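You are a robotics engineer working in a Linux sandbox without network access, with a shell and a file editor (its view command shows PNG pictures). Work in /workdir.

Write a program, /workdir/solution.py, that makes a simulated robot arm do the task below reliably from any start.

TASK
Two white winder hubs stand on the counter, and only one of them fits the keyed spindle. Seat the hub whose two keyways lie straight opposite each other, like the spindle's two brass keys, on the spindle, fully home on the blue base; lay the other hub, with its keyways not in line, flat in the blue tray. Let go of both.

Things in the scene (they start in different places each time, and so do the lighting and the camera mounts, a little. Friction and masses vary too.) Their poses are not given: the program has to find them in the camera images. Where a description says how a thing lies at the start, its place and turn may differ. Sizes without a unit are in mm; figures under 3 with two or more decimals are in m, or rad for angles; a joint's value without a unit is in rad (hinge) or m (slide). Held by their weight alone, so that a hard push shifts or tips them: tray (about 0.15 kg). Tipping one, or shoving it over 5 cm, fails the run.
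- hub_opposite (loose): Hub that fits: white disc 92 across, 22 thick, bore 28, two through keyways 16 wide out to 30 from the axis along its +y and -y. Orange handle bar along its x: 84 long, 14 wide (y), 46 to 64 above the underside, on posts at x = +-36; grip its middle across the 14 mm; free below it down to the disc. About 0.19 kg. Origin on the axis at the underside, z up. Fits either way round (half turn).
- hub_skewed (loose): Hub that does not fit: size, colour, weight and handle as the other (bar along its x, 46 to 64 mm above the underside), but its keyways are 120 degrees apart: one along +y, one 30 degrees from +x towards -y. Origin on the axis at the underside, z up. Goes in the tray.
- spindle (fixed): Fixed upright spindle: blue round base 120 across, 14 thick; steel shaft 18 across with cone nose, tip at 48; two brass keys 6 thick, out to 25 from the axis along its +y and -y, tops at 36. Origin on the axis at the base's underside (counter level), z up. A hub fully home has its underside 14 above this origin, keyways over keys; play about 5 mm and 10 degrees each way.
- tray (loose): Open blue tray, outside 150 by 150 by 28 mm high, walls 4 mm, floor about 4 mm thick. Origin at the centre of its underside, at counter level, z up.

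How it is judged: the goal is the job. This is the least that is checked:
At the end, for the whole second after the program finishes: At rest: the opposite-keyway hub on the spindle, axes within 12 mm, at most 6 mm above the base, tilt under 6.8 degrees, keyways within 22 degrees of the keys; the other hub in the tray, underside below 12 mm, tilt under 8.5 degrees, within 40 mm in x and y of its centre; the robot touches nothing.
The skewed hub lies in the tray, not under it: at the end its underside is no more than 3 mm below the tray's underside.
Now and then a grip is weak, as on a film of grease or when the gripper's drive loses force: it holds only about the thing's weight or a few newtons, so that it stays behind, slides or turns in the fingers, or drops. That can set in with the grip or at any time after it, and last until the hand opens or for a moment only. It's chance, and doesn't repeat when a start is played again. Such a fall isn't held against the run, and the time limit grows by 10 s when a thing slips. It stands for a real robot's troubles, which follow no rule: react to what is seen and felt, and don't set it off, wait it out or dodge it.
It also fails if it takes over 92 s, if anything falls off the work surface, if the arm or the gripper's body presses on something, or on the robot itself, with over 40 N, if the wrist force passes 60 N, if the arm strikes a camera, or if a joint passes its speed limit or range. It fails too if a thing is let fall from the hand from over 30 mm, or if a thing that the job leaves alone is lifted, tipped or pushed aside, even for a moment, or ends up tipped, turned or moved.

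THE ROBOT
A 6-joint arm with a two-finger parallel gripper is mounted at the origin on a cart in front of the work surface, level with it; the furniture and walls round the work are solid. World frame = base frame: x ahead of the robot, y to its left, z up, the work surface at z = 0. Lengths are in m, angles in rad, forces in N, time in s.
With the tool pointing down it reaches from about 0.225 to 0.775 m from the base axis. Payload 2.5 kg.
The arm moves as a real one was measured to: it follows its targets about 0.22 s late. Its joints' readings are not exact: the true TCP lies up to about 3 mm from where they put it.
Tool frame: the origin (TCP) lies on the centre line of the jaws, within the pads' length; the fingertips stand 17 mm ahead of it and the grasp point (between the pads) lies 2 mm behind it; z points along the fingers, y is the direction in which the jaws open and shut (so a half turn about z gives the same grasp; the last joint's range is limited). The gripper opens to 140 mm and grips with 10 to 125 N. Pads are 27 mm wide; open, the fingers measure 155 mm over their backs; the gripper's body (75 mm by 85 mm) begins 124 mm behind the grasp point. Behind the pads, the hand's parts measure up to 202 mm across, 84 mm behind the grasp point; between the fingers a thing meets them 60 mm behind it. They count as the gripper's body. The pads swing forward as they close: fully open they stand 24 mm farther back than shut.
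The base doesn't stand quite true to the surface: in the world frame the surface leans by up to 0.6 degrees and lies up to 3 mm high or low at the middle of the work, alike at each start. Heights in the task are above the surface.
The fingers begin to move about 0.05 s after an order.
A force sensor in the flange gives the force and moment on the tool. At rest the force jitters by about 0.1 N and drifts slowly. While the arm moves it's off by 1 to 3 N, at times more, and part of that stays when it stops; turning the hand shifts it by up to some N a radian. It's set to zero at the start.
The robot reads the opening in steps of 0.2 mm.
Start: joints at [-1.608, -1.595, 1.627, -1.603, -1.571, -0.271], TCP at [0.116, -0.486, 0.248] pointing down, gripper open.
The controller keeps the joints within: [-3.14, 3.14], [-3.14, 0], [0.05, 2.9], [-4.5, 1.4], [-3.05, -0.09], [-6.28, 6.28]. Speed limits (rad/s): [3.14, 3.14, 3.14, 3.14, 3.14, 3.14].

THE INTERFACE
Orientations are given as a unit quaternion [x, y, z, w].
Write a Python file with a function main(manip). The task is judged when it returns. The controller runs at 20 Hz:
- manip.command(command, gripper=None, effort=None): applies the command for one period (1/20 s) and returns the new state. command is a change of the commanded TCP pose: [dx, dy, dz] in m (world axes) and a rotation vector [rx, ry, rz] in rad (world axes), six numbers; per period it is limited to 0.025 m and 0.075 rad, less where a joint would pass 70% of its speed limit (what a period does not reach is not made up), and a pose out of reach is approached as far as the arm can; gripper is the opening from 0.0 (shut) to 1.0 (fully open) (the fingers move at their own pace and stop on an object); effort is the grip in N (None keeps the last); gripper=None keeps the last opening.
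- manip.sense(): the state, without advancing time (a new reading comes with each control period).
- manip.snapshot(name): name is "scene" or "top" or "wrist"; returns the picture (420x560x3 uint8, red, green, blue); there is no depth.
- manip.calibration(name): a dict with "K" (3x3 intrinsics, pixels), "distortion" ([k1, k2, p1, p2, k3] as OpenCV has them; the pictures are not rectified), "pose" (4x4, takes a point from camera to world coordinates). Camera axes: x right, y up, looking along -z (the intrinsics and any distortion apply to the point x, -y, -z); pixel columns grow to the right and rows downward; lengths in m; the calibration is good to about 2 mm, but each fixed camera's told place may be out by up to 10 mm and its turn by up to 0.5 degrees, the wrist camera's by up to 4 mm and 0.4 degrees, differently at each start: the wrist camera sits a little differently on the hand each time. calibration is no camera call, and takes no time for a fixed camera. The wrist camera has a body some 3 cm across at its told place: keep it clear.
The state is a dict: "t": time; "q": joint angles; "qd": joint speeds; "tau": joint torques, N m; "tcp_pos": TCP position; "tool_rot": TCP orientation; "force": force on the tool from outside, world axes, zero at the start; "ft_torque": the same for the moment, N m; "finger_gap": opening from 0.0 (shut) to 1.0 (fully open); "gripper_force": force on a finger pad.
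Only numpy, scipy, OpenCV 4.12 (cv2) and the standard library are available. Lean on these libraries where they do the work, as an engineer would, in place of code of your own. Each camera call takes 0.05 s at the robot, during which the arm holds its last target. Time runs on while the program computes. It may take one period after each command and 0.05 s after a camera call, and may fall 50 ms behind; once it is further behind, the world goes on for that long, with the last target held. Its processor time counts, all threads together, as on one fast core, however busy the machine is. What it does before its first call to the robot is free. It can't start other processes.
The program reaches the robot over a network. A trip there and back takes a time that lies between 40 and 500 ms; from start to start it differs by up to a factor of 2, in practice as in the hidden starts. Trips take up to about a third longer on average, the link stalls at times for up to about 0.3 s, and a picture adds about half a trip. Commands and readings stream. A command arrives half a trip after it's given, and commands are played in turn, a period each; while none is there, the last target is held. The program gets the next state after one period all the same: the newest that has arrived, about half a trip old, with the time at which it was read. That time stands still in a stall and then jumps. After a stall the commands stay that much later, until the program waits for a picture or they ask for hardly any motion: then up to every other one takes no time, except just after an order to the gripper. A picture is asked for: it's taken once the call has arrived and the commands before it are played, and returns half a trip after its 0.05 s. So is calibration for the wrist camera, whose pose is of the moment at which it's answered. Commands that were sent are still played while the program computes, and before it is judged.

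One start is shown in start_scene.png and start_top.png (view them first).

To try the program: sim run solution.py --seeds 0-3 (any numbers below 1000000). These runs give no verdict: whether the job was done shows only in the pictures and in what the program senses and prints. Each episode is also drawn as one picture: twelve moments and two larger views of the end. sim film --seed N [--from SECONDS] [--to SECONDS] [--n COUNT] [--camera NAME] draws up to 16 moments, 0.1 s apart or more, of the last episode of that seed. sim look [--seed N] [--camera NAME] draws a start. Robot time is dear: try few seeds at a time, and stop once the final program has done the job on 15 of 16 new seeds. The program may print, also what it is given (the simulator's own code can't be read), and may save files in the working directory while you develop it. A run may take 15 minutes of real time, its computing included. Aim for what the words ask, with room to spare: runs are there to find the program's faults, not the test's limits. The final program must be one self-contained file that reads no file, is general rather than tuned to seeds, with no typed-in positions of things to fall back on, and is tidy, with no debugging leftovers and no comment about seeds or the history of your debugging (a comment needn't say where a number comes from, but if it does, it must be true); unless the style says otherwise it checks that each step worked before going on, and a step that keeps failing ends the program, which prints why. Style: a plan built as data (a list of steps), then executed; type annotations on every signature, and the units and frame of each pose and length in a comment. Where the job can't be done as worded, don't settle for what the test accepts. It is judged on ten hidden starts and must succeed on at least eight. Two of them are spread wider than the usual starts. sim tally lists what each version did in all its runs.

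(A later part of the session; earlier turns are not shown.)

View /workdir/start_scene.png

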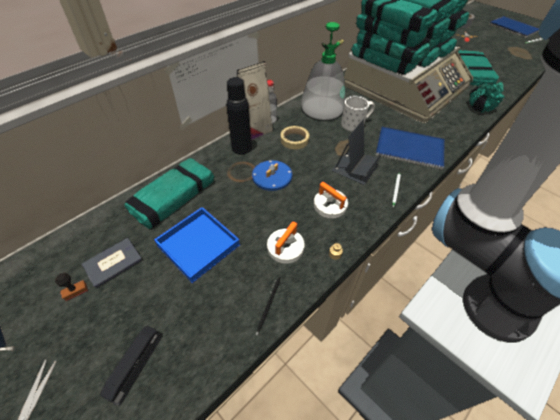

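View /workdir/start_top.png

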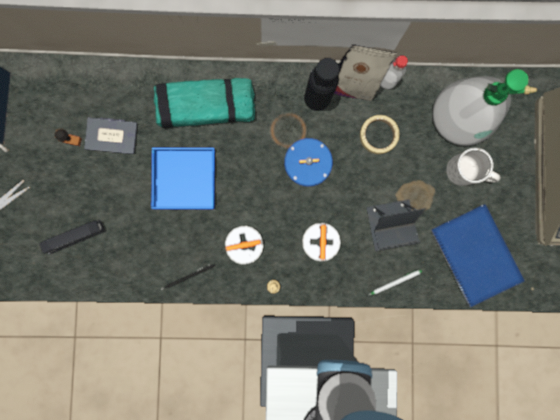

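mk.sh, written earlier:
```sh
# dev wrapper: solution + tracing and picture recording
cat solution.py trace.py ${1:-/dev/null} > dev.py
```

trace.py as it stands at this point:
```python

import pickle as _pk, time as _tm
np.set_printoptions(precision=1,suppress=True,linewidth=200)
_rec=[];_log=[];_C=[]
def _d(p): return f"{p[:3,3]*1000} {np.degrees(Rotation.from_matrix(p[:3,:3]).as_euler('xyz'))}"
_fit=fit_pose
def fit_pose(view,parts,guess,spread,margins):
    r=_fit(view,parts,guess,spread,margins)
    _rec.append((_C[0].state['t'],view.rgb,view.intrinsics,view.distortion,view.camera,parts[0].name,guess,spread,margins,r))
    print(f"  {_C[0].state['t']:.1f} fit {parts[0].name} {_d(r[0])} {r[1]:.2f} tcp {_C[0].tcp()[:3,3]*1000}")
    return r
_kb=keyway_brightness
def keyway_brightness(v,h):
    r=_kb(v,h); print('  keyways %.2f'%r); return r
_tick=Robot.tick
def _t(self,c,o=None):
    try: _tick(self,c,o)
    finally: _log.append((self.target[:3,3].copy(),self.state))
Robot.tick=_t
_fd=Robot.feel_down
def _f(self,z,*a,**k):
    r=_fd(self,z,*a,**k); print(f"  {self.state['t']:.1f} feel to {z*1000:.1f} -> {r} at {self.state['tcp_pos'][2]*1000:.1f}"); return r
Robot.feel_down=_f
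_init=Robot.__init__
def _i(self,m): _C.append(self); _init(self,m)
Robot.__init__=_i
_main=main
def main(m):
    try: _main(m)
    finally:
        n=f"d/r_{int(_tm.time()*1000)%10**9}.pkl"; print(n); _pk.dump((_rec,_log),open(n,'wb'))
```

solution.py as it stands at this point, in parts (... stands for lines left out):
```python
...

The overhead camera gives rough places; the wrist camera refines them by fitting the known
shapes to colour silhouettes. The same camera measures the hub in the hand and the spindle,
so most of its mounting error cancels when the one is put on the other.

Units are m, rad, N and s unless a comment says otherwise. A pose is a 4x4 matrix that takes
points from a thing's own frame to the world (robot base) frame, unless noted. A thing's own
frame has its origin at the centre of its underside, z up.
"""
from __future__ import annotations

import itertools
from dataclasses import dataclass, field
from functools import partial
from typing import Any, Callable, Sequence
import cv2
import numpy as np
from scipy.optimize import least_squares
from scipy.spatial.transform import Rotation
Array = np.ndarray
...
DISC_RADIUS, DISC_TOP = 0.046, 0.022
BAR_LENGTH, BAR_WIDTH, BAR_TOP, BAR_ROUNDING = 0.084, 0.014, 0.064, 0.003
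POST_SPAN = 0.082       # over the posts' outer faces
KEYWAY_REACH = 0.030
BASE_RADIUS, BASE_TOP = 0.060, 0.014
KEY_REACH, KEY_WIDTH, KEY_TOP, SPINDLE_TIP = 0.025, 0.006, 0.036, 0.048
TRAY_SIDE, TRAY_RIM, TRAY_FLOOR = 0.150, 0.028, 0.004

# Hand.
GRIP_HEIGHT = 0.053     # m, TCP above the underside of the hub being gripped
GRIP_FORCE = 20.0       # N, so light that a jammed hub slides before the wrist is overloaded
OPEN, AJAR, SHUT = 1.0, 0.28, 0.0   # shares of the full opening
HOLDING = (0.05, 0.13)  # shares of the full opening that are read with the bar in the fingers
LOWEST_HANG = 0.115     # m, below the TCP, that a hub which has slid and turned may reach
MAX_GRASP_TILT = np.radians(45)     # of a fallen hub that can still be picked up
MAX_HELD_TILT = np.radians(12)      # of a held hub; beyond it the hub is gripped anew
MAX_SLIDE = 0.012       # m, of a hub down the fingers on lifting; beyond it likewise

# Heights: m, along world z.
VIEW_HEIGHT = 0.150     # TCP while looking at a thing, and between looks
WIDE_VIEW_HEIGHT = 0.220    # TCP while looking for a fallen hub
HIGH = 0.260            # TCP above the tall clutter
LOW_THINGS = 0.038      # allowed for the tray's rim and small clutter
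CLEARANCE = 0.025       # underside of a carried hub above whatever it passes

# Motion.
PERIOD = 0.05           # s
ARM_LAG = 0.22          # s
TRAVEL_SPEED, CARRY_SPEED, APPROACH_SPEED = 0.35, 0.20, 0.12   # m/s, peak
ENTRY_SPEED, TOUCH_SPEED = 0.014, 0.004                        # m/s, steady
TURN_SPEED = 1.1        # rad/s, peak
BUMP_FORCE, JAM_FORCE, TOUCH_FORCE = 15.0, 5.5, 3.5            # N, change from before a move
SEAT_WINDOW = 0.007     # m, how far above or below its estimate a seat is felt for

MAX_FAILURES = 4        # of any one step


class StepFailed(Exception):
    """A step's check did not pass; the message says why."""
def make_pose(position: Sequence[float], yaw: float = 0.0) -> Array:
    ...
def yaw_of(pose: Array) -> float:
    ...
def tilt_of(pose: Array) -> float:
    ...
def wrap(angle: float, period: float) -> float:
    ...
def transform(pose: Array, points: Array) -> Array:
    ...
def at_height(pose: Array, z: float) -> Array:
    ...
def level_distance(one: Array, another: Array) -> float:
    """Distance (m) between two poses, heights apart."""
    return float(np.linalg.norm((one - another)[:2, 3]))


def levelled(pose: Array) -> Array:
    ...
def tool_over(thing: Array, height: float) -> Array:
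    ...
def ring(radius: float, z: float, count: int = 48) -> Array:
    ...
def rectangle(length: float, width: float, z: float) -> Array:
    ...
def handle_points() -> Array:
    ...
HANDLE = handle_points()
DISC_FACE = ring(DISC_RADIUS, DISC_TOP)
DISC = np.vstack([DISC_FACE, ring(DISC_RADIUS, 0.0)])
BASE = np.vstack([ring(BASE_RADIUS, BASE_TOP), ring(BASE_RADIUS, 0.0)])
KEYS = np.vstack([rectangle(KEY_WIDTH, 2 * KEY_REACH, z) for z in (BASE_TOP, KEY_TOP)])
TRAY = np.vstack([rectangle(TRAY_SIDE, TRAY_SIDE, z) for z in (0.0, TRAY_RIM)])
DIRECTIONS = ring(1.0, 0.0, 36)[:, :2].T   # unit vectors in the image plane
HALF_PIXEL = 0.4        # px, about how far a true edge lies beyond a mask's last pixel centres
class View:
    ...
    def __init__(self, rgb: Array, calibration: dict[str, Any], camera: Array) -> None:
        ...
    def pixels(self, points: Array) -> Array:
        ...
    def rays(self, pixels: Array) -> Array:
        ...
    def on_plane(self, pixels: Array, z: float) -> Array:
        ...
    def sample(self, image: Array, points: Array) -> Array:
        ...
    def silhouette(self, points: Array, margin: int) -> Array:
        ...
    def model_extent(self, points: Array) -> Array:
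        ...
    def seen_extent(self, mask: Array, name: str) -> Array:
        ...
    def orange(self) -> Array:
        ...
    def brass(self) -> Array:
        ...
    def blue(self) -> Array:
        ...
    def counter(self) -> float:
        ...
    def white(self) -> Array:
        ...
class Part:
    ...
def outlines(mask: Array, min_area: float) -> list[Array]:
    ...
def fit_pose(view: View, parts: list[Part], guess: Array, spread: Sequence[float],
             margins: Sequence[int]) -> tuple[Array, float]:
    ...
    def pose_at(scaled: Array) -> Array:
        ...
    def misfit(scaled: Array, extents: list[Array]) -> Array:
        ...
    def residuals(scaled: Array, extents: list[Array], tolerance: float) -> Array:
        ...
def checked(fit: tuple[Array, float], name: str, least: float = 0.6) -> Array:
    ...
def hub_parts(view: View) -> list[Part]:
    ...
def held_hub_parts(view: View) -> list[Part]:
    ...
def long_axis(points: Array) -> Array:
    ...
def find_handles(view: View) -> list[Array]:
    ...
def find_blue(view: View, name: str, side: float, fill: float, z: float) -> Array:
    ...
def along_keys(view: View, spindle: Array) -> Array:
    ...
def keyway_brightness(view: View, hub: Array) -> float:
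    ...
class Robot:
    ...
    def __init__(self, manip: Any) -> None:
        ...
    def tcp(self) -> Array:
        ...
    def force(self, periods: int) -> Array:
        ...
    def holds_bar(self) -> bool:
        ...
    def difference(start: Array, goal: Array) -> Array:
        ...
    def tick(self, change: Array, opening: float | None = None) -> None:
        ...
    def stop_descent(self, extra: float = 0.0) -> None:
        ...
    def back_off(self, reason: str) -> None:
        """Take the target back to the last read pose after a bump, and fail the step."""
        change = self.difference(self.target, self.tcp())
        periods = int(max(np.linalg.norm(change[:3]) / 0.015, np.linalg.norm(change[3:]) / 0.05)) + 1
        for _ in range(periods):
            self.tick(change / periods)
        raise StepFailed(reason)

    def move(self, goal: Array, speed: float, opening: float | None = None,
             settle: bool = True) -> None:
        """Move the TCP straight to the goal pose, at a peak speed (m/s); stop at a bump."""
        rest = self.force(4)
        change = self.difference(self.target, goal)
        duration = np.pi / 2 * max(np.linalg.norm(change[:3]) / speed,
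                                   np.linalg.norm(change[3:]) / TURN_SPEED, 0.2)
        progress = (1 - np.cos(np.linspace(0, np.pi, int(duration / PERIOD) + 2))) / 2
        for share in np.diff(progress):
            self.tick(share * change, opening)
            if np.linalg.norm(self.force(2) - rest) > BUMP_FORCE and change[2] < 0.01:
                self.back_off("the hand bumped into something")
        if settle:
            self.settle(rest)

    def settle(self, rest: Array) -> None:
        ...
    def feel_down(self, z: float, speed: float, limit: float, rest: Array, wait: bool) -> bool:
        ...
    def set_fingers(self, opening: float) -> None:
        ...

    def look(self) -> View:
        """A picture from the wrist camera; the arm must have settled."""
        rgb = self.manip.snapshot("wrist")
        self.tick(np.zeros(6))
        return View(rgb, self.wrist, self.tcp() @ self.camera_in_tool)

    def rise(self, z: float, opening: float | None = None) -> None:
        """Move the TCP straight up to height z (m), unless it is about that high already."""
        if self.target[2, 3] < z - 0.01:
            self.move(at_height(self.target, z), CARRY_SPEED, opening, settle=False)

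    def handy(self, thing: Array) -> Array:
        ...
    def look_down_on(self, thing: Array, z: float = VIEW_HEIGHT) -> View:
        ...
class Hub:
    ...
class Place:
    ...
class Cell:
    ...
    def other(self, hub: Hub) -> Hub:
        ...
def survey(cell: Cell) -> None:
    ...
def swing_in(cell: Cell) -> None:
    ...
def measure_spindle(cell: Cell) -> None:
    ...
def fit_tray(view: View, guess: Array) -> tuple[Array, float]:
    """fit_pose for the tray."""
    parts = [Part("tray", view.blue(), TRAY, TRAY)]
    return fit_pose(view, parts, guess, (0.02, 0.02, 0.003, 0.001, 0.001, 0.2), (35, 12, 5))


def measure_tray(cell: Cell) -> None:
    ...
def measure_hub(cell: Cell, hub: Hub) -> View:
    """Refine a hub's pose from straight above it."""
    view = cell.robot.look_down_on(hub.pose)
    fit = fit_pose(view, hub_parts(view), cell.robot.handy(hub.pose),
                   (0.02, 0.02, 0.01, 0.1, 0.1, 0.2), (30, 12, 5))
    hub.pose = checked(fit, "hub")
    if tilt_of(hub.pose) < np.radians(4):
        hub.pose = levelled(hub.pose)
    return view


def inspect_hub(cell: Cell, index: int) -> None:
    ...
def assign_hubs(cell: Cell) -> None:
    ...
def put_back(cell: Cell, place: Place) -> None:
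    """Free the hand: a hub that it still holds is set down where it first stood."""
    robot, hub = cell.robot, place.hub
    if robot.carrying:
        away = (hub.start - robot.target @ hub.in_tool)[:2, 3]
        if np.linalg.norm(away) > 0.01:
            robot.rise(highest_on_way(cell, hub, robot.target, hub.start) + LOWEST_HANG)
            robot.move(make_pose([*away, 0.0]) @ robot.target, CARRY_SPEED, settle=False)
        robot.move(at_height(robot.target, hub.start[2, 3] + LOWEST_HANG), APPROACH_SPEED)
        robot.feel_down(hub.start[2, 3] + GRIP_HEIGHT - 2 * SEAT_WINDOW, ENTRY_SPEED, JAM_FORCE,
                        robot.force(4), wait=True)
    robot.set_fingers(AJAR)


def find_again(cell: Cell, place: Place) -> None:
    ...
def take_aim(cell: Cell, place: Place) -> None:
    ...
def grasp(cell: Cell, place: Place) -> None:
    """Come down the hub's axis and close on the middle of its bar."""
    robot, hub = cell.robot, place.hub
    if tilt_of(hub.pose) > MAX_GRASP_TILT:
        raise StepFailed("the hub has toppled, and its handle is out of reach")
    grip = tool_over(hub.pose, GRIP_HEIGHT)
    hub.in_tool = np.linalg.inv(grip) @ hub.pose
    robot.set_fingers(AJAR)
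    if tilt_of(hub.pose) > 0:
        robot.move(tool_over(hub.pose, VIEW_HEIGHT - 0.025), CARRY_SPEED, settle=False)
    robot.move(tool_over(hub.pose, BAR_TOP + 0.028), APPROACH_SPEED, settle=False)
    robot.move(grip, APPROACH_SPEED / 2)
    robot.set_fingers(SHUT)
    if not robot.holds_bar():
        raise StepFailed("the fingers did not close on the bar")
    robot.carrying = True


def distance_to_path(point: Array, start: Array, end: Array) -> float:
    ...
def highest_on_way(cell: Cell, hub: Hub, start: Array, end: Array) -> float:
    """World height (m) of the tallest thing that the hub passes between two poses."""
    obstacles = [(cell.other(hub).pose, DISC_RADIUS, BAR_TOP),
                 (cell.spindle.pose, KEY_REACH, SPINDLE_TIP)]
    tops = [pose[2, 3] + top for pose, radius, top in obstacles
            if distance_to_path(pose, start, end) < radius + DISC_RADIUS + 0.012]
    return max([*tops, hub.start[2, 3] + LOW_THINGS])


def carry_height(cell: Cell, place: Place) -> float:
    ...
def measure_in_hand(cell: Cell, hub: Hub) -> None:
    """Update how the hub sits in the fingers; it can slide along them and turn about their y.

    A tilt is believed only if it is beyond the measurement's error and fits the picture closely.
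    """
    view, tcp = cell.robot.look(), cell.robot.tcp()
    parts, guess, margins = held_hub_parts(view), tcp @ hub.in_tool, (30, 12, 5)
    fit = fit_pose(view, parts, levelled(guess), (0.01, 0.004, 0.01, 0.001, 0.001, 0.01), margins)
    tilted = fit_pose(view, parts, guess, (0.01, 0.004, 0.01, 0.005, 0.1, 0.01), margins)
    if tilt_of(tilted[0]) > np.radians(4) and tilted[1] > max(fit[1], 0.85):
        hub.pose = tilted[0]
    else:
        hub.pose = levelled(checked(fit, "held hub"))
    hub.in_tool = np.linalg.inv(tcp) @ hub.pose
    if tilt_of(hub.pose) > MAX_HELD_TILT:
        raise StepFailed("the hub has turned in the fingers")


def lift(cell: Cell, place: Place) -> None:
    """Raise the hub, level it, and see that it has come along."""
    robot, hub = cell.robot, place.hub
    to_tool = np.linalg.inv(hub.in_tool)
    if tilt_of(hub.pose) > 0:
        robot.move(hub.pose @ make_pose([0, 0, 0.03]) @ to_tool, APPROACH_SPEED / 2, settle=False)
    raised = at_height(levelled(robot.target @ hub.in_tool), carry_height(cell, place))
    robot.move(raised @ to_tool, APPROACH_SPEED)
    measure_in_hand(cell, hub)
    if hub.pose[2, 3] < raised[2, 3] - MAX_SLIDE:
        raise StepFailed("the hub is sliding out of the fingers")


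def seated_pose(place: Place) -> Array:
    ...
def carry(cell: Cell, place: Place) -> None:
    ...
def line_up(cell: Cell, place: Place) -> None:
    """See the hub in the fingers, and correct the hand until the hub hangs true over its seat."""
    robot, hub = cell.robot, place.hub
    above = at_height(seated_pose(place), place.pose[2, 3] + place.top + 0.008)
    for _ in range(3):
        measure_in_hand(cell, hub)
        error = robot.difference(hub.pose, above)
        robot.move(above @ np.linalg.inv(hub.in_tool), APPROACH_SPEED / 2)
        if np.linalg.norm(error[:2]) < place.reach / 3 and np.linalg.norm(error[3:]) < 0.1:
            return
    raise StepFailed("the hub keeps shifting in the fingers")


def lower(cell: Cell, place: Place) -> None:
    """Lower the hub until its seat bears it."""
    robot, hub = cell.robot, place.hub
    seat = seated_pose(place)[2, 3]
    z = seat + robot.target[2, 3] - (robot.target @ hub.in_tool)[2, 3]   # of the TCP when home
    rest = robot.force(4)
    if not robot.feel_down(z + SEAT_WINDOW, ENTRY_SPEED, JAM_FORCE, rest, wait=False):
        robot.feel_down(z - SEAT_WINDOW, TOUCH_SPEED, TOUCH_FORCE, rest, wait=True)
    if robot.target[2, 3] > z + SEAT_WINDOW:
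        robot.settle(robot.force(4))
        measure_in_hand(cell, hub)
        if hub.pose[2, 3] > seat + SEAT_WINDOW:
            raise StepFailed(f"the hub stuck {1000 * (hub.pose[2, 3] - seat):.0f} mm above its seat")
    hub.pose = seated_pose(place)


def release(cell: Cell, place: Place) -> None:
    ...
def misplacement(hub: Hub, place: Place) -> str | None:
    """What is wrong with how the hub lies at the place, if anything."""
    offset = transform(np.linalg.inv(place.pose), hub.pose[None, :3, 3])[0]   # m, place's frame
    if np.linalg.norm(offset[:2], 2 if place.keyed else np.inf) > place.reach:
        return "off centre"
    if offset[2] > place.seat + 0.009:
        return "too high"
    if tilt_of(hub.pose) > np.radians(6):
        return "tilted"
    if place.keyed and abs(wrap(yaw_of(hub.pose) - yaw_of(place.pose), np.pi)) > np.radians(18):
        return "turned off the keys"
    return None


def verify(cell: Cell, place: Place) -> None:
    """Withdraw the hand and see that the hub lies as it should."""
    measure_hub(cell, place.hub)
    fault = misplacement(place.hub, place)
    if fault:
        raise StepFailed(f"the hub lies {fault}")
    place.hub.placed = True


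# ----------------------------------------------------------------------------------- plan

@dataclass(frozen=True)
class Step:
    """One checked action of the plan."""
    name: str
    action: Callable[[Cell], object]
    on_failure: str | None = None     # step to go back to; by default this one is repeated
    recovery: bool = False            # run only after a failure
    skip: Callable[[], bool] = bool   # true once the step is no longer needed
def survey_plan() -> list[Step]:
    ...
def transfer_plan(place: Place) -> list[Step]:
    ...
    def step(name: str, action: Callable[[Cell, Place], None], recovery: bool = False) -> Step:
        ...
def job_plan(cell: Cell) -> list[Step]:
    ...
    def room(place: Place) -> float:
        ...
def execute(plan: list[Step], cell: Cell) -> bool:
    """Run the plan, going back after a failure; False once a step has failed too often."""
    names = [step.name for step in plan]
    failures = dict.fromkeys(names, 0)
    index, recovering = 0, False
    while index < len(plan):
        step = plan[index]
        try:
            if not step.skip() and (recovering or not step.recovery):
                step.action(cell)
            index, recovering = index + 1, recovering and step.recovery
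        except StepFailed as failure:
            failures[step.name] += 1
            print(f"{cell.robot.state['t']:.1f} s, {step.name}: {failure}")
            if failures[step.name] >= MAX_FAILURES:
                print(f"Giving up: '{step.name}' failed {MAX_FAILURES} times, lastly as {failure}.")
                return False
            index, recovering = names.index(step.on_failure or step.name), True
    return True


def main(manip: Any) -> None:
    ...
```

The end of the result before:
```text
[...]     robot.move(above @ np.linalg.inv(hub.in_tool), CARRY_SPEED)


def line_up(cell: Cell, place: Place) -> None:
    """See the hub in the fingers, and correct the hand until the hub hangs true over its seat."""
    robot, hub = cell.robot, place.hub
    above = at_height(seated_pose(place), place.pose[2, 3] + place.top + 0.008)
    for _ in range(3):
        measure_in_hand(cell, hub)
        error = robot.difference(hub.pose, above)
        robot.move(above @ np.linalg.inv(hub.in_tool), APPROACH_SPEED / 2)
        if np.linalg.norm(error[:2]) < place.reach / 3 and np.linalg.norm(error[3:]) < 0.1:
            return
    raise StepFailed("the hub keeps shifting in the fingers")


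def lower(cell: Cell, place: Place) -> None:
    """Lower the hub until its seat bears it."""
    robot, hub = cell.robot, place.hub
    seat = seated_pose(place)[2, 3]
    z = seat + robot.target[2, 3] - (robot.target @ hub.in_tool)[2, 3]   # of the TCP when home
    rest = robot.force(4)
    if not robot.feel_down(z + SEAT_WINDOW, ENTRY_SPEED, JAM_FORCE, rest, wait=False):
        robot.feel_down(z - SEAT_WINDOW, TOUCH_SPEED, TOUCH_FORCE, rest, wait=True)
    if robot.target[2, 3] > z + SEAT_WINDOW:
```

```bash
cd /workdir; python3 - <<'E'
import pickle,numpy as np
np.set_printoptions(precision=1,suppress=True,linewidth=200)
rec,log=pickle.load(open('d/r_214783436.pkl','rb'))
for p,s in log:
    if 23.6<s['t']<25.2 or 56.9<s['t']<57.8: print(round(s['t'],2),round(p[2]*1000,1),round(s['tcp_pos'][2]*1000,1),s['force'],round(s['finger_gap'],3),round(s['gripper_force'],1))
for r in rec: print(round(r[0],1),r[-1][0][:3,3]*1000,round(r[-1][1],2))
E
```

```text
23.61 65.5 70.1 [-2.7 -4.6 -2.4] 0.094 21.5
23.66 64.8 69.4 [-2.4 -4.3 -2.1] 0.094 21.5
23.71 64.1 68.7 [-2.8 -4.2 -1.9] 0.094 21.5
23.76 63.4 68.0 [-2.3 -4.6 -1.9] 0.094 21.5
23.81 62.7 67.3 [-2.2 -4.9 -2.2] 0.094 21.5
23.86 62.0 66.6 [-2.5 -4.5 -1.9] 0.094 21.5
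23.92 61.3 65.8 [-2.2 -4.2 -1.5] 0.094 21.5
23.96 60.8 65.2 [-2.7 -4.5 -1.6] 0.094 21.5
24.02 60.6 64.4 [-2.4 -4.5 -1.7] 0.094 21.5
24.06 60.4 63.8 [-2.3 -4.3 -1.9] 0.094 21.5
24.11 60.2 63.1 [-2.3 -4.6 -1.9] 0.094 21.5
24.16 60.0 62.4 [-2.7 -4.7 -1.9] 0.094 21.5
24.21 59.8 61.8 [-2.4 -4.5 -1.6] 0.094 21.5
24.26 59.6 61.3 [-2.3 -4.3 -1.8] 0.094 21.5
24.31 59.4 60.9 [-2.2 -4.4 -1.9] 0.094 21.5
24.36 59.2 60.6 [-2.5 -4.2 -2. ] 0.094 21.5
24.41 59.0 60.3 [-2.4 -4.1 -1.9] 0.094 21.5
24.46 58.8 60.1 [-2.3 -4.3  0.4] 0.094 21.7
24.52 58.6 60.0 [-2.8 -5.1  2.5] 0.094 22.0
24.57 58.4 59.9 [-2.8 -5.2  4.1] 0.094 22.2
24.61 60.8 59.8 [-2.6 -5.1  5.3] 0.094 22.3
24.66 60.8 59.8 [-2.4 -5.4  5.9] 0.094 22.3
24.71 60.8 59.6 [-1.9 -5.2  6.6] 0.094 22.4
24.76 60.8 59.6 [-1.6 -5.6  6.5] 0.094 22.4
24.82 60.8 59.6 [-2.2 -4.6 -0.2] 0.136 0.0
24.86 60.8 59.6 [-2.4 -4.7 -0.2] 0.209 0.0
24.91 60.8 59.9 [-1.9 -4.4 -0.2] 0.276 0.0
24.97 61.8 60.2 [-2.  -4.1 -0. ] 0.28 0.0
25.01 64.7 60.4 [-2.2 -4.2 -0. ] 0.28 0.0
25.07 69.3 60.6 [-2.  -4.4 -0. ] 0.28 0.0
25.11 75.6 60.6 [-1.7 -4.4 -0.2] 0.28 0.0
25.16 83.1 60.8 [-1.8 -4.7 -0.5] 0.28 0.0
56.93 66.2 67.8 [-1.9 -3.5 -1.1] 0.095 19.8
56.98 66.0 67.6 [-1.7 -3.6 -0.5] 0.095 19.8
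57.03 65.8 67.4 [-1.9 -3.4 -1.1] 0.095 19.8
57.09 65.6 67.2 [-2.3 -3.4 -0.7] 0.095 19.8
57.13 65.4 67.0 [-2.1 -3.2 -1.1] 0.095 19.8
57.18 65.2 66.8 [-2.3 -3.1 -1. ] 0.095 19.8
57.23 65.0 66.6 [-2.6 -2.7  0.4] 0.095 20.0
57.28 64.8 66.5 [-2.9 -3.   1.8] 0.095 20.2
57.34 64.6 66.5 [-3.2 -3.2  4.1] 0.095 20.4
57.38 67.4 66.5 [-3.7 -3.1  5.7] 0.095 20.6
57.43 67.4 66.4 [-4.1 -3.   7.7] 0.095 20.7
57.48 67.4 66.4 [-4.2 -3.   9.5] 0.095 20.9
57.53 67.4 66.4 [-5.1 -2.9 11.5] 0.095 21.1
57.59 67.4 66.3 [-5.3 -2.8 13.5] 0.095 21.4
57.63 67.4 66.4 [-5.3 -2.6 13.5] 0.095 21.4
57.68 67.4 66.3 [-2.2 -2.9 -0. ] 0.124 0.0
57.73 67.4 66.1 [-2.2 -3.3  0.3] 0.21 0.0
57.78 67.4 66.4 [-2.  -3.5  0.4] 0.276 0.0
5.6 [650.9  39.2  -1.1] 0.83
8.3 [446.6 402.2  -2.9] 1.0
10.3 [547.8 189.1  -2. ] 0.99
11.8 [449.7 109.4  -2.3] 1.0
13.3 [548.  189.2  -1.6] 0.99
18.3 [547.6 188.2  61.5] 1.0
18.3 [548.5 188.2  61.2] 1.0
21.0 [446.4 402.2  60.4] 1.0
21.0 [447.4 402.1  60.1] 1.0
26.6 [447.3 402.    0.9] 0.99
28.7 [450.  109.3  -1.8] 1.0
34.3 [449.4 108.5  72.5] 1.0
34.3 [450.1 108.2  72.2] 1.0
36.8 [642.5  40.6  37.5] 0.54
36.8 [651.1  38.5  37.7] 0.97
42.6 [445.4 104.1  -2.5] 1.0
43.9 [445.5 103.8  -2. ] 1.0
49.5 [445.  103.   72.6] 1.0
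49.5 [445.7 102.7  72.4] 1.0
52.0 [650.8  39.2  71.7] 1.0
52.0 [651.4  39.1  71.5] 1.0
59.5 [651.5  39.2  13.2] 0.85
```

```bash
cd /workdir; python3 - <<'E'
s=open('solution.py').read()
def rep(a,b,n=1):
    global s
    assert s.count(a)==n,a
    s=s.replace(a,b)
rep("tilt_of(hub.pose) > 0:","tilt_of(hub.pose) > LEVEL:",2)
rep("< np.radians(4):","<= LEVEL:")
rep("> np.radians(4) and","> LEVEL and")
rep("MAX_GRASP_TILT =","LEVEL = np.radians(4)               # a measured tilt up to this counts as none\nMAX_GRASP_TILT =")
rep("def rise(self, z: float, opening: float | None = None)","def rise(self, z: float)")
rep("CARRY_SPEED, opening, settle=False)","CARRY_SPEED, settle=False)")
rep("    skip: Callable[[], bool] = bool   # true once the step is no longer needed","    skip: Callable[[], bool] = lambda: False   # true once the step is no longer needed")
rep("times, lastly as {failure}.","times ({failure}).")
rep("Distance (m) between two poses, heights apart.","Distance (m) between two poses in world x and y.")
rep('"""fit_pose for the tray."""','"""The tray\'s pose near a guess, and the share of its outline that this explains."""')
rep('''        periods = int(max(np.linalg.norm(change[:3]) / 0.015, np.linalg.norm(change[3:]) / 0.05)) + 1
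''','''        periods = 1 + int(max(np.linalg.norm(change[:3]) / 0.015,    # m a period
                              np.linalg.norm(change[3:]) / 0.05))    # rad a period
''')
rep("frame has its origin at the centre of its underside, z up.\n","frame has its origin at the centre of its underside, z up; a height is along world z.\n")
rep("        rest = self.force(4)\n        change = self.difference(self.target, goal)\n","        rest = self.force(4)\n        change = self.difference(self.target, goal)\n        rising = change[2] > 0.01   # m; lifting off relieves a force, which is no bump\n")
rep("if np.linalg.norm(self.force(2) - rest) > BUMP_FORCE and change[2] < 0.01:","if not rising and np.linalg.norm(self.force(2) - rest) > BUMP_FORCE:")
rep("    robot.move(tool_over(hub.pose, BAR_TOP + 0.028), APPROACH_SPEED, settle=False)\n","    ready = tool_over(hub.pose, BAR_TOP + 0.028)   # fingertips 0.011 m above the bar\n    robot.move(ready, APPROACH_SPEED, settle=False)\n")
rep("        robot.move(hub.pose @ make_pose([0, 0, 0.03]) @ to_tool, APPROACH_SPEED / 2, settle=False)\n","        freed = hub.pose @ make_pose([0, 0, 0.03])   # m along its own axis, off what it leans on\n        robot.move(freed @ to_tool, APPROACH_SPEED / 2, settle=False)\n")
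rep("place.top + 0.008)\n","place.top + HOVER)\n")
rep("radius + DISC_RADIUS + 0.012]","radius + DISC_RADIUS + SIDE_ROOM]")
rep("CLEARANCE = 0.025 ","HOVER = 0.008           # underside of a lined-up hub above the top of its place\nCLEARANCE = 0.025 ")
rep("SEAT_WINDOW = 0.007 ","SIDE_ROOM = 0.012       # m, a carried hub passes over, not by, anything nearer than this\nSEAT_WINDOW = 0.007 ")
rep("    if offset[2] > place.seat + 0.009:\n","    if offset[2] > place.seat + 0.009:   # m; a hub resting on the keys is 0.022 too high\n")
rep("    z = seat + robot.target[2, 3] - (robot.target @ hub.in_tool)[2, 3]   # of the TCP when home","    z = seat + (robot.target - robot.target @ hub.in_tool)[2, 3]   # m, TCP height when seated")
open('solution.py','w').write(s)
E
python3 -m pyflakes solution.py 2>&1 | head; awk 'length>102{print FILENAME":"NR": "length}' solution.py; sed -n 1,72p solution.py; sed -n '/^def lower/,$p' solution.py; sim run solution.py --seeds 100-103
```

```text
"""Seat the hub with opposite keyways on the spindle and lay the other hub in the tray.

The overhead camera gives rough places; the wrist camera refines them by fitting the known
shapes to colour silhouettes. The same camera measures the hub in the hand and the spindle,
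so most of its mounting error cancels when the one is put on the other.

Units are m, rad, N and s unless a comment says otherwise. A pose is a 4x4 matrix that takes
points from a thing's own frame to the world (robot base) frame, unless noted. A thing's own
frame has its origin at the centre of its underside, z up; a height is along world z.
"""
from __future__ import annotations

import itertools
from dataclasses import dataclass, field
from functools import partial
from typing import Any, Callable, Sequence

import cv2
import numpy as np
from scipy.optimize import least_squares
from scipy.spatial.transform import Rotation

Array = np.ndarray

# Shapes: m, each in the thing's own frame.
DISC_RADIUS, DISC_TOP = 0.046, 0.022
BAR_LENGTH, BAR_WIDTH, BAR_TOP, BAR_ROUNDING = 0.084, 0.014, 0.064, 0.003
POST_SPAN = 0.082       # over the posts' outer faces
KEYWAY_REACH = 0.030
BASE_RADIUS, BASE_TOP = 0.060, 0.014
KEY_REACH, KEY_WIDTH, KEY_TOP, SPINDLE_TIP = 0.025, 0.006, 0.036, 0.048
TRAY_SIDE, TRAY_RIM, TRAY_FLOOR = 0.150, 0.028, 0.004

# Hand.
GRIP_HEIGHT = 0.053     # m, TCP above the underside of the hub being gripped
GRIP_FORCE = 20.0       # N, so light that a jammed hub slides before the wrist is overloaded
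OPEN, AJAR, SHUT = 1.0, 0.28, 0.0   # shares of the full opening
HOLDING = (0.05, 0.13)  # shares of the full opening that are read with the bar in the fingers
LOWEST_HANG = 0.115     # m, below the TCP, that a hub which has slid and turned may reach
LEVEL = np.radians(4)               # a measured tilt up to this counts as none
MAX_GRASP_TILT = np.radians(45)     # of a fallen hub that can still be picked up
MAX_HELD_TILT = np.radians(12)      # of a held hub; beyond it the hub is gripped anew
MAX_SLIDE = 0.012       # m, of a hub down the fingers on lifting; beyond it likewise

# Heights: m, along world z.
VIEW_HEIGHT = 0.150     # TCP while looking at a thing, and between looks
WIDE_VIEW_HEIGHT = 0.220    # TCP while looking for a fallen hub
HIGH = 0.260            # TCP above the tall clutter
LOW_THINGS = 0.038      # allowed for the tray's rim and small clutter
HOVER = 0.008           # underside of a lined-up hub above the top of its place
CLEARANCE = 0.025       # underside of a carried hub above whatever it passes

# Motion.
PERIOD = 0.05           # s
ARM_LAG = 0.22          # s
TRAVEL_SPEED, CARRY_SPEED, APPROACH_SPEED = 0.35, 0.20, 0.12   # m/s, peak
ENTRY_SPEED, TOUCH_SPEED = 0.014, 0.004                        # m/s, steady
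TURN_SPEED = 1.1        # rad/s, peak
BUMP_FORCE, JAM_FORCE, TOUCH_FORCE = 15.0, 5.5, 3.5            # N, change from before a move
SIDE_ROOM = 0.012       # m, a carried hub passes over, not by, anything nearer than this
SEAT_WINDOW = 0.007     # m, how far above or below its estimate a seat is felt for

MAX_FAILURES = 4        # of any one step


class StepFailed(Exception):
    """A step's check did not pass; the message says why."""


# ------------------------------------------------------------------------------- geometry

def make_pose(position: Sequence[float], yaw: float = 0.0) -> Array:
def lower(cell: Cell, place: Place) -> None:
    """Lower the hub until its seat bears it."""
    robot, hub = cell.robot, place.hub
    seat = seated_pose(place)[2, 3]
    z = seat + (robot.target - robot.target @ hub.in_tool)[2, 3]   # m, TCP height when seated
    rest = robot.force(4)
    if not robot.feel_down(z + SEAT_WINDOW, ENTRY_SPEED, JAM_FORCE, rest, wait=False):
        robot.feel_down(z - SEAT_WINDOW, TOUCH_SPEED, TOUCH_FORCE, rest, wait=True)
    if robot.target[2, 3] > z + SEAT_WINDOW:
        robot.settle(robot.force(4))
        measure_in_hand(cell, hub)
        if hub.pose[2, 3] > seat + SEAT_WINDOW:
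            raise StepFailed(f"the hub stuck {1000 * (hub.pose[2, 3] - seat):.0f} mm above its seat")
    hub.pose = seated_pose(place)


def release(cell: Cell, place: Place) -> None:
    """Open the fingers."""
    cell.robot.set_fingers(AJAR)
    if cell.robot.state["finger_gap"] < AJAR - 0.05:
        raise StepFailed(f"the fingers did not open over the {place.name}")


def misplacement(hub: Hub, place: Place) -> str | None:
    """What is wrong with how the hub lies at the place, if anything."""
    offset = transform(np.linalg.inv(place.pose), hub.pose[None, :3, 3])[0]   # m, place's frame
    if np.linalg.norm(offset[:2], 2 if place.keyed else np.inf) > place.reach:
        return "off centre"
    if offset[2] > place.seat + 0.009:   # m; a hub resting on the keys is 0.022 too high
        return "too high"
    if tilt_of(hub.pose) > np.radians(6):
        return "tilted"
    if place.keyed and abs(wrap(yaw_of(hub.pose) - yaw_of(place.pose), np.pi)) > np.radians(18):
        return "turned off the keys"
    return None


def verify(cell: Cell, place: Place) -> None:
    """Withdraw the hand and see that the hub lies as it should."""
    measure_hub(cell, place.hub)
    fault = misplacement(place.hub, place)
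    if fault:
        raise StepFailed(f"the hub lies {fault}")
    place.hub.placed = True


# ----------------------------------------------------------------------------------- plan

@dataclass(frozen=True)
class Step:
    """One checked action of the plan."""
    name: str
    action: Callable[[Cell], object]
    on_failure: str | None = None     # step to go back to; by default this one is repeated
    recovery: bool = False            # run only after a failure
    skip: Callable[[], bool] = lambda: False   # true once the step is no longer needed


def survey_plan() -> list[Step]:
    """Steps that find everything and tell the hubs apart."""
    return [
        Step("survey from overhead", survey),
        Step("swing in", swing_in),
        Step("measure the spindle", measure_spindle),
        Step("measure the tray", measure_tray),
        Step("inspect the left hub", partial(inspect_hub, index=1)),
        Step("inspect the right hub", partial(inspect_hub, index=0)),
        Step("tell the hubs apart", assign_hubs, on_failure="inspect the left hub"),
    ]


def transfer_plan(place: Place) -> list[Step]:
    """Steps that bring one hub to its place."""
    def step(name: str, action: Callable[[Cell, Place], None], recovery: bool = False) -> Step:
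        return Step(f"{place.name}: {name}", partial(action, place=place),
                    f"{place.name}: free the hand", recovery, lambda: place.hub.placed)

    return [
        step("free the hand", put_back, recovery=True),
        step("find the hub again", find_again, recovery=True),
        step("take aim", take_aim),
        step("grasp", grasp),
        step("lift", lift),
        step("carry", carry),
        step("line up", line_up),
        step("lower", lower),
        step("release", release),
        step("verify", verify),
    ]


def job_plan(cell: Cell) -> list[Step]:
    """Both transfers, beginning with the hub whose way passes farther from the other hub."""
    def room(place: Place) -> float:
        return distance_to_path(cell.other(place.hub).pose, place.hub.pose, place.pose)

    places = sorted([cell.spindle, cell.tray], key=room, reverse=True)
    return [step for place in places for step in transfer_plan(place)]


def execute(plan: list[Step], cell: Cell) -> bool:
    """Run the plan, going back after a failure; False once a step has failed too often."""
    names = [step.name for step in plan]
    failures = dict.fromkeys(names, 0)
    index, recovering = 0, False
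    while index < len(plan):
        step = plan[index]
        try:
            if not step.skip() and (recovering or not step.recovery):
                step.action(cell)
            index, recovering = index + 1, recovering and step.recovery
        except StepFailed as failure:
            failures[step.name] += 1
            print(f"{cell.robot.state['t']:.1f} s, {step.name}: {failure}")
            if failures[step.name] >= MAX_FAILURES:
                print(f"Giving up: '{step.name}' failed {MAX_FAILURES} times ({failure}).")
                return False
            index, recovering = names.index(step.on_failure or step.name), True
    return True


def main(manip: Any) -> None:
    """Do the job with the robot interface manip."""
    cell = Cell(Robot(manip))
    if execute(survey_plan(), cell) and execute(job_plan(cell), cell):
        print("Done: one hub is home on the spindle and the other lies in the tray.")
seed 100: ran (60.8 s)
  peaks (forces smoothed over 0.04 s; joint_speed as a share of its limit): {'wrist_N': 14.43, 'joint_speed': 0.38}
  printed:
    39.4 s, spindle: lift: the hub slipped out of the fingers
    Done: one hub is home on the spindle and the other lies in the tray.
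seed 101: ran (51.73 s)
  peaks (forces smoothed over 0.04 s; joint_speed as a share of its limit): {'wrist_N': 18.52, 'joint_speed': 0.42}
  printed:
    Done: one hub is home on the spindle and the other lies in the tray.
seed 102: ran (54.32 s)
  peaks (forces smoothed over 0.04 s; joint_speed as a share of its limit): {'wrist_N': 11.18, 'joint_speed': 0.3}
  printed:
    18.0 s, spindle: lift: the hub slipped out of the fingers
    Done: one hub is home on the spindle and the other lies in the tray.
seed 103: ran (53.68 s)
  peaks (forces smoothed over 0.04 s; joint_speed as a share of its limit): {'wrist_N': 12.3, 'joint_speed': 0.44}
  printed:
    Done: one hub is home on the spindle and the other lies in the tray.
seed 100 drawn, picture: /workdir/pics/film_19_100.png
seed 101 drawn, picture: /workdir/pics/film_19_101.png
seed 102 drawn, picture: /workdir/pics/film_19_102.png
seed 103 drawn, picture: /workdir/pics/film_19_103.png
4 run
```

```bash
cd /workdir; sim run solution.py --seeds 104-109
cat > ends.py <<'E'
import sys,glob,cv2,numpy as np
T=[]
for s in range(int(sys.argv[1]),int(sys.argv[2])+1):
    f=max(glob.glob(f'pics/film_*_{s}.png'),key=lambda f:int(f.split('_')[1])); im=cv2.imread(f)
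    t=np.hstack([im[675:1125,100:500],im[675:1125,700:1050],cv2.resize(im[450+45:675-30,900+70:1200-110],(360,450))]); cv2.putText(t,str(s),(5,50),0,1,(0,0,255),2); T.append(t)
if len(T)%2: T.append(T[0]*0)
cv2.imwrite('m.png',np.vstack([np.hstack(T[i:i+2]) for i in range(0,len(T),2)]))
E
python3 ends.py 100 109
```

View /workdir/m.png

```text
seed 104: stopped at 47.25 s: the force at the wrist passed 60 N (47.25 s)
  peaks (forces smoothed over 0.04 s; joint_speed as a share of its limit): {'wrist_N': 60.07, 'joint_speed': 0.4}
  printed:
    23.9 s, tray: line up: the held hub matches only 57% of its outline
    41.5 s, tray: lift: the held hub matches only 58% of its outline
seed 105: ran (48.64 s)
  peaks (forces smoothed over 0.04 s; joint_speed as a share of its limit): {'wrist_N': 14.98, 'joint_speed': 0.5}
  printed:
    Done: one hub is home on the spindle and the other lies in the tray.
seed 106: ran (64.23 s)
  peaks (forces smoothed over 0.04 s; joint_speed as a share of its limit): {'wrist_N': 57.42, 'joint_speed': 0.41}
  printed:
    19.0 s, spindle: lift: the held hub matches only 51% of its outline
    33.6 s, spindle: lift: the held hub matches only 58% of its outline
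    48.2 s, spindle: lift: the held hub matches only 51% of its outline
    62.8 s, spindle: lift: the held hub matches only 60% of its outline
    Giving up: 'spindle: lift' failed 4 times (the held hub matches only 60% of its outline).
seed 107: ran (50.53 s)
  peaks (forces smoothed over 0.04 s; joint_speed as a share of its limit): {'wrist_N': 10.39, 'joint_speed': 0.38}
  printed:
    Done: one hub is home on the spindle and the other lies in the tray.
seed 108: ran (53.88 s)
  peaks (forces smoothed over 0.04 s; joint_speed as a share of its limit): {'wrist_N': 52.66, 'joint_speed': 0.38}
  printed:
    21.5 s, tray: lift: the held hub matches only 53% of its outline
    35.4 s, tray: lift: the hub slipped out of the fingers
    43.9 s, tray: lift: the hub slipped out of the fingers
    52.4 s, tray: lift: the held hub matches only 60% of its outline
    Giving up: 'tray: lift' failed 4 times (the held hub matches only 60% of its outline).
seed 109: ran (49.2 s)
  peaks (forces smoothed over 0.04 s; joint_speed as a share of its limit): {'wrist_N': 18.17, 'joint_speed': 0.34}
  printed:
    Done: one hub is home on the spindle and the other lies in the tray.
seed 104 drawn, picture: /workdir/pics/film_25_104.png
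seed 105 drawn, picture: /workdir/pics/film_25_105.png
seed 106 drawn, picture: /workdir/pics/film_25_106.png
seed 107 drawn, picture: /workdir/pics/film_25_107.png
seed 108 drawn, picture: /workdir/pics/film_25_108.png
seed 109 drawn, picture: /workdir/pics/film_25_109.png
6 run
```

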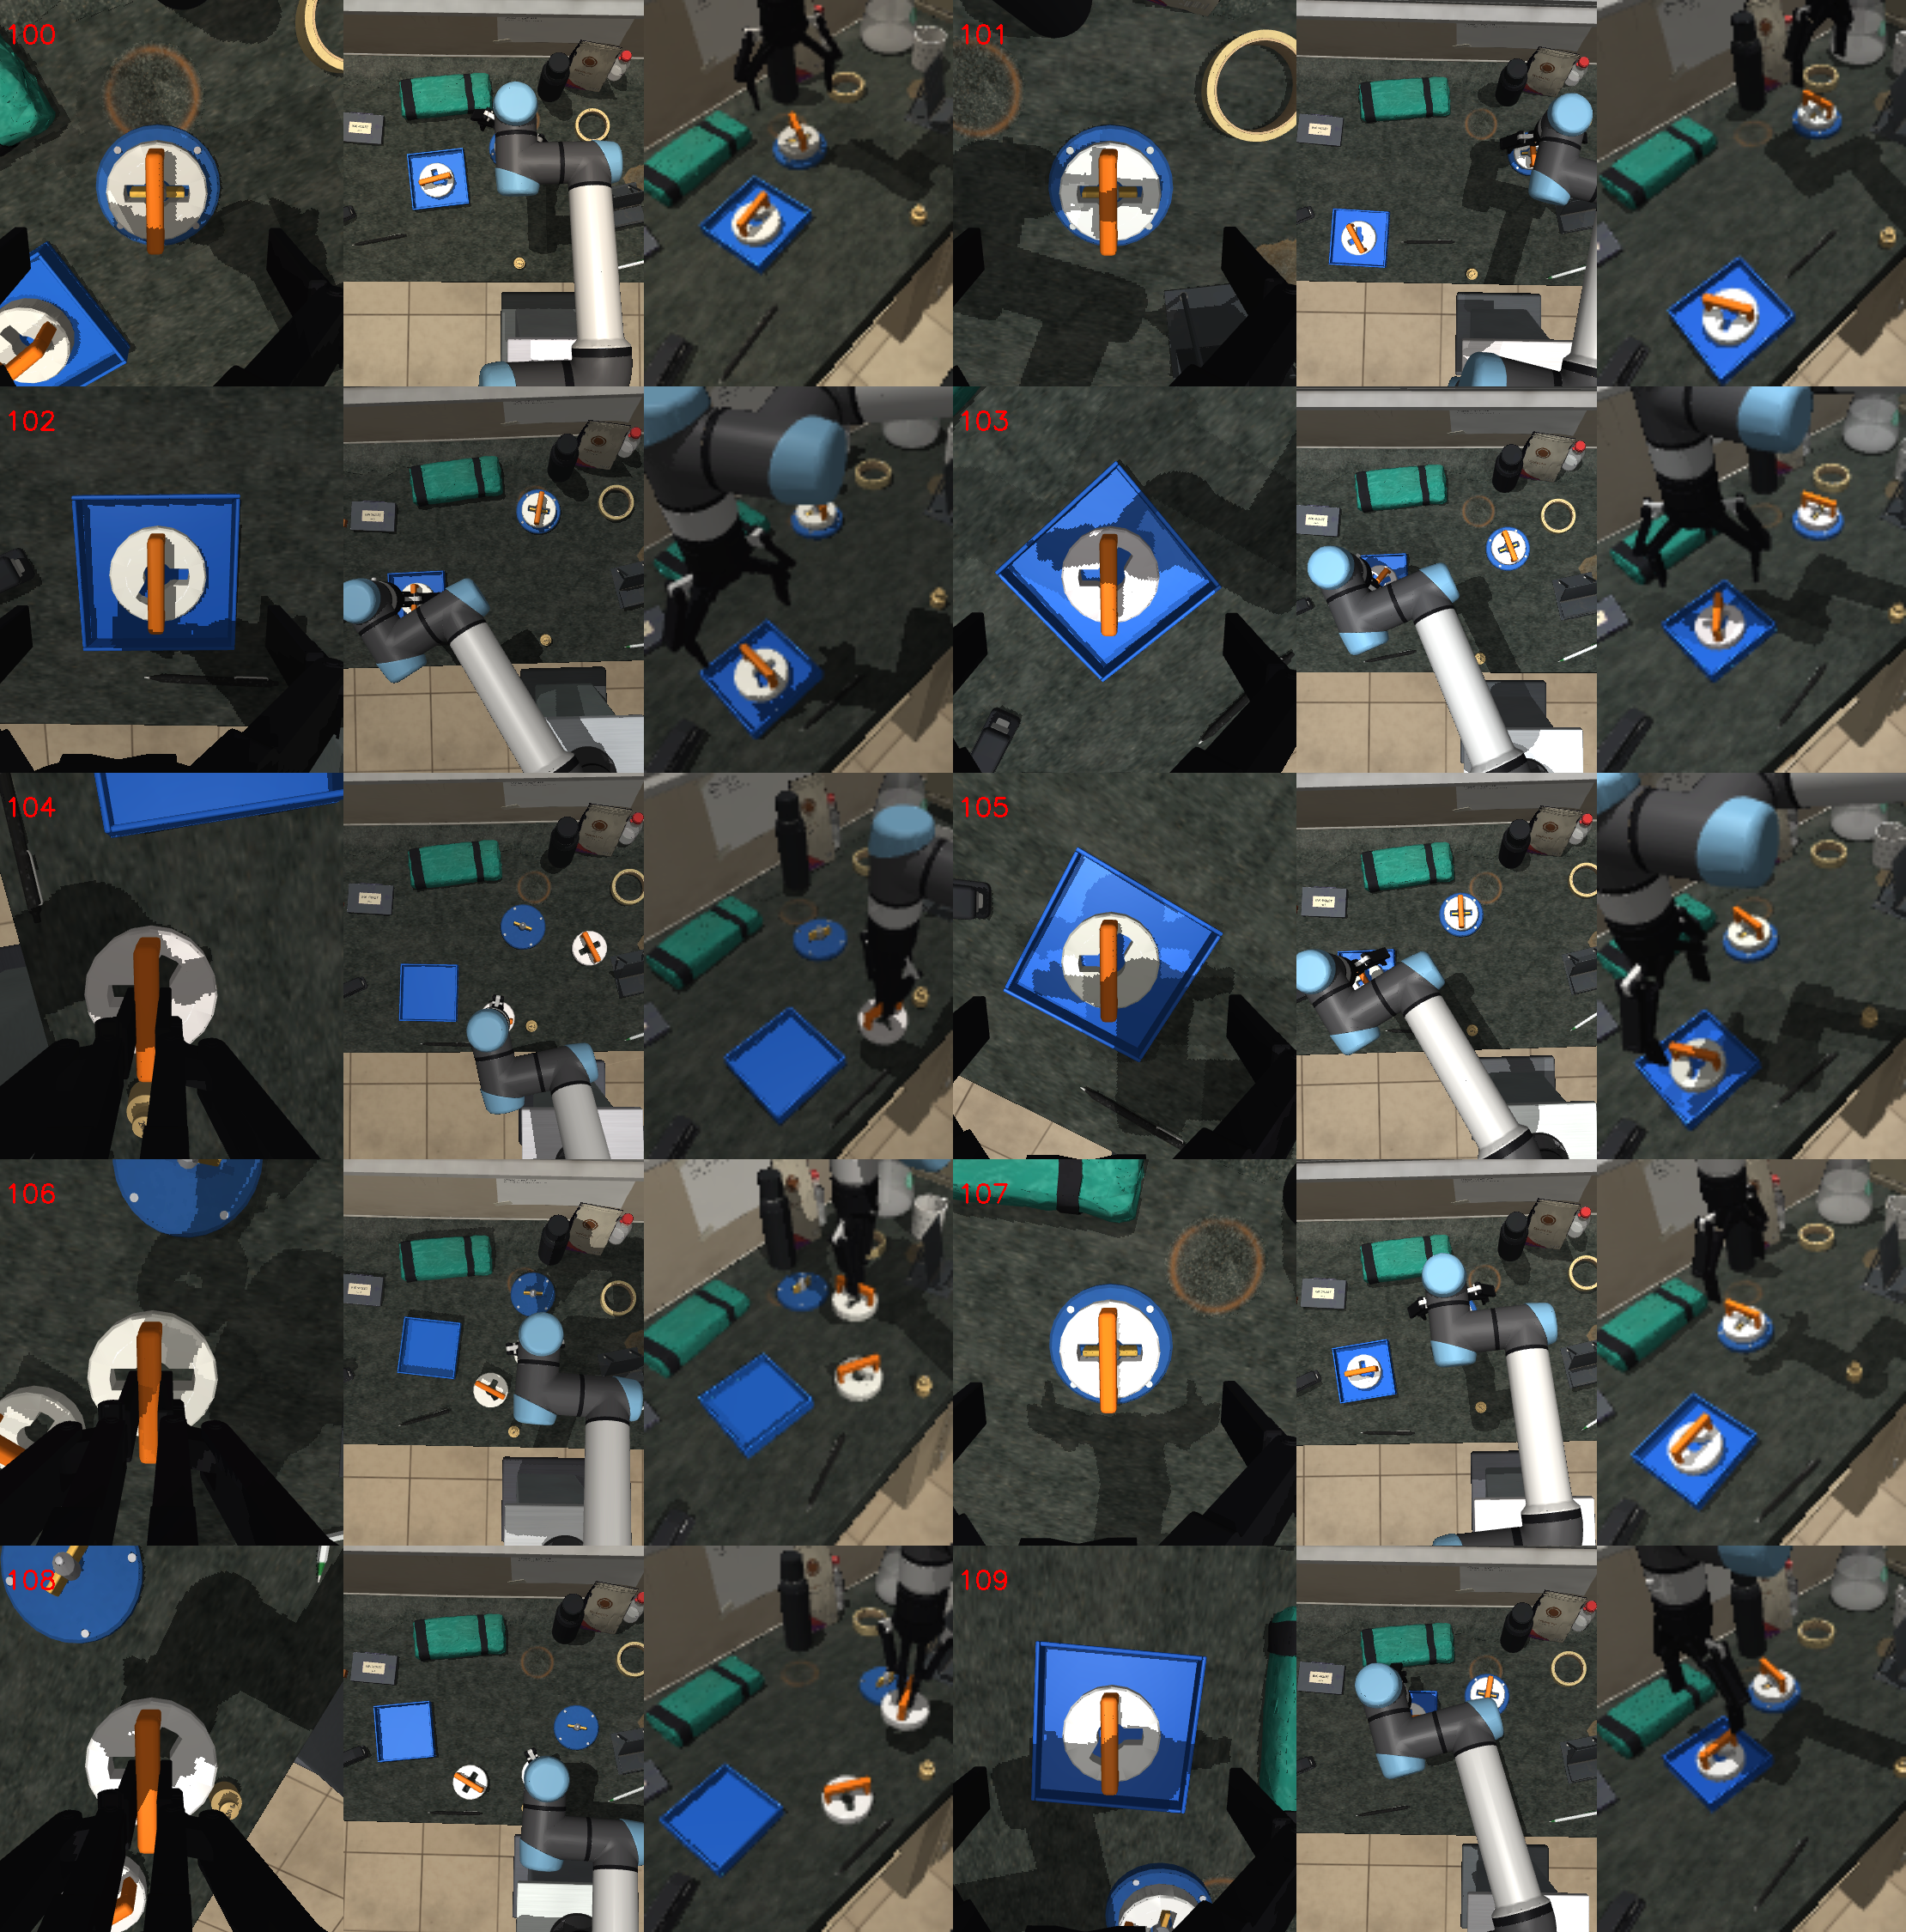

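```bash
cd /workdir; cat > stop.py <<'E'

_pb=put_back
def find_again(cell,place): raise SystemExit
E
sh mk.sh stop.py; sed -i 's/raise SystemExit/raise KeyboardInterrupt/; s/    try: _main(m)/    try: _main(m)\n    except KeyboardInterrupt: pass/' dev.py;  sim run dev.py --seeds 106; sim run dev.py --seeds 108;sim run dev.py --seeds 104
```

```text
seed 106: ran (26.51 s)
  peaks (forces smoothed over 0.04 s; joint_speed as a share of its limit): {'wrist_N': 52.72, 'joint_speed': 0.41}
  printed:
      5.9 fit base [709.5  97.6   2.2] [ 0.   0.  -1.7] 0.83 tcp [704.4  88.7 150. ]
      8.2 fit tray [558.  370.    1.3] [ 0.  -0.  -4.8] 0.89 tcp [556.8 359.8 150. ]
      10.7 fit handle [450.  203.9   3. ] [ 0.5  0.7 63.5] 0.72 tcp [447.4 196.4 150. ]
      keyways 2.80
      12.9 fit handle [544.4  98.8   3.8] [0.3 0.5 9.4] 0.65 tcp [541.9  92.  150. ]
      keyways 1.71
      13.9 fit handle [544.4  99.1   4. ] [0.3 0.6 9.4] 0.65 tcp [544.4  98.8 150. ]
      19.0 fit handle [548.4  97.6  97.6] [ 0.  -0.  10.6] 0.51 tcp [544.3  99.1 128. ]
      19.0 fit handle [561.4  98.9 108. ] [ -0.2 -19.2  10.8] 0.68 tcp [544.3  99.1 128. ]
    19.0 s, spindle: lift: the held hub matches only 51% of its outline
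      24.8 feel to 42.8 -> True at 56.9
    d/r_215113786.pkl
seed 106 drawn, picture: /workdir/pics/film_26_106.png
1 run
seed 108: ran (29.07 s)
  peaks (forces smoothed over 0.04 s; joint_speed as a share of its limit): {'wrist_N': 52.66, 'joint_speed': 0.38}
  printed:
      5.7 fit base [563.   14.4  -2.1] [-0.   0.  -7.6] 0.83 tcp [565.4   4.9 150. ]
      8.6 fit tray [539.4 472.5  -1.9] [ 0.  -0.   7.3] 0.81 tcp [543.  460.7 150. ]
      11.1 fit handle [410.3 290.   -1.9] [ 0.6 -0.2 60.4] 0.64 tcp [414.1 283.1 150. ]
      keyways 1.64
      14.9 fit handle [442.4  95.1   0.9] [  0.4   1.2 -62.5] 0.71 tcp [443.6  81.8 150. ]
      keyways 3.04
      16.1 fit handle [442.8  95.5   1.1] [  0.8   1.2 -62.6] 0.67 tcp [442.4  95.1 150. ]
      21.5 fit handle [442.2  90.9 110. ] [  0.   -0.  -61.1] 0.53 tcp [442.6  95.5 139.9]
      21.5 fit handle [443.2  88.6 112. ] [ -0.   -3.6 -60.2] 0.68 tcp [442.6  95.5 139.9]
    21.5 s, tray: lift: the held hub matches only 53% of its outline
      27.3 feel to 39.9 -> True at 54.0
    d/r_215146379.pkl
seed 108 drawn, picture: /workdir/pics/film_27_108.png
1 run
seed 104: ran (33.8 s)
  peaks (forces smoothed over 0.04 s; joint_speed as a share of its limit): {'wrist_N': 58.9, 'joint_speed': 0.4}
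  printed:
      5.5 fit base [631.2 154.2   0.8] [  0.    0.  -21.2] 0.83 tcp [620.3 154.  150. ]
      8.0 fit tray [456.8 403.4   0. ] [-0.  -0.  -0.9] 0.92 tcp [448.5 401.  150. ]
      11.0 fit handle [388.1 219.2   3. ] [-0.8  1.7 80.8] 0.78 tcp [379.1 224.4 150. ]
      keyways 2.55
      13.4 fit handle [572.1 -23.4   2.6] [-0.7 -0.7 26.7] 0.76 tcp [562. -18. 150.]
      keyways 1.57
      15.9 fit handle [388.  219.4   2.2] [-0.7  1.  80.6] 0.78 tcp [388.1 219.1 150. ]
      21.2 fit handle [387.9 220.2  69.8] [ 0.  -0.  81.2] 0.71 tcp [387.8 219.4 118.8]
      21.2 fit handle [390.2 225.2  88.6] [-0.  -4.6 81.9] 0.64 tcp [387.8 219.4 118.8]
      23.9 fit handle [458.9 406.6  87.7] [ 0.  -0.  81.8] 0.57 tcp [456.6 402.5 114.7]
      23.9 fit handle [459.2 408.3  87.4] [ 0.  -3.5 81.9] 0.58 tcp [456.6 402.5 114.7]
    23.9 s, tray: line up: the held hub matches only 57% of its outline
      31.9 feel to 42.0 -> True at 55.1
    d/r_215186578.pkl
seed 104 drawn, picture: /workdir/pics/film_28_104.png
1 run
```

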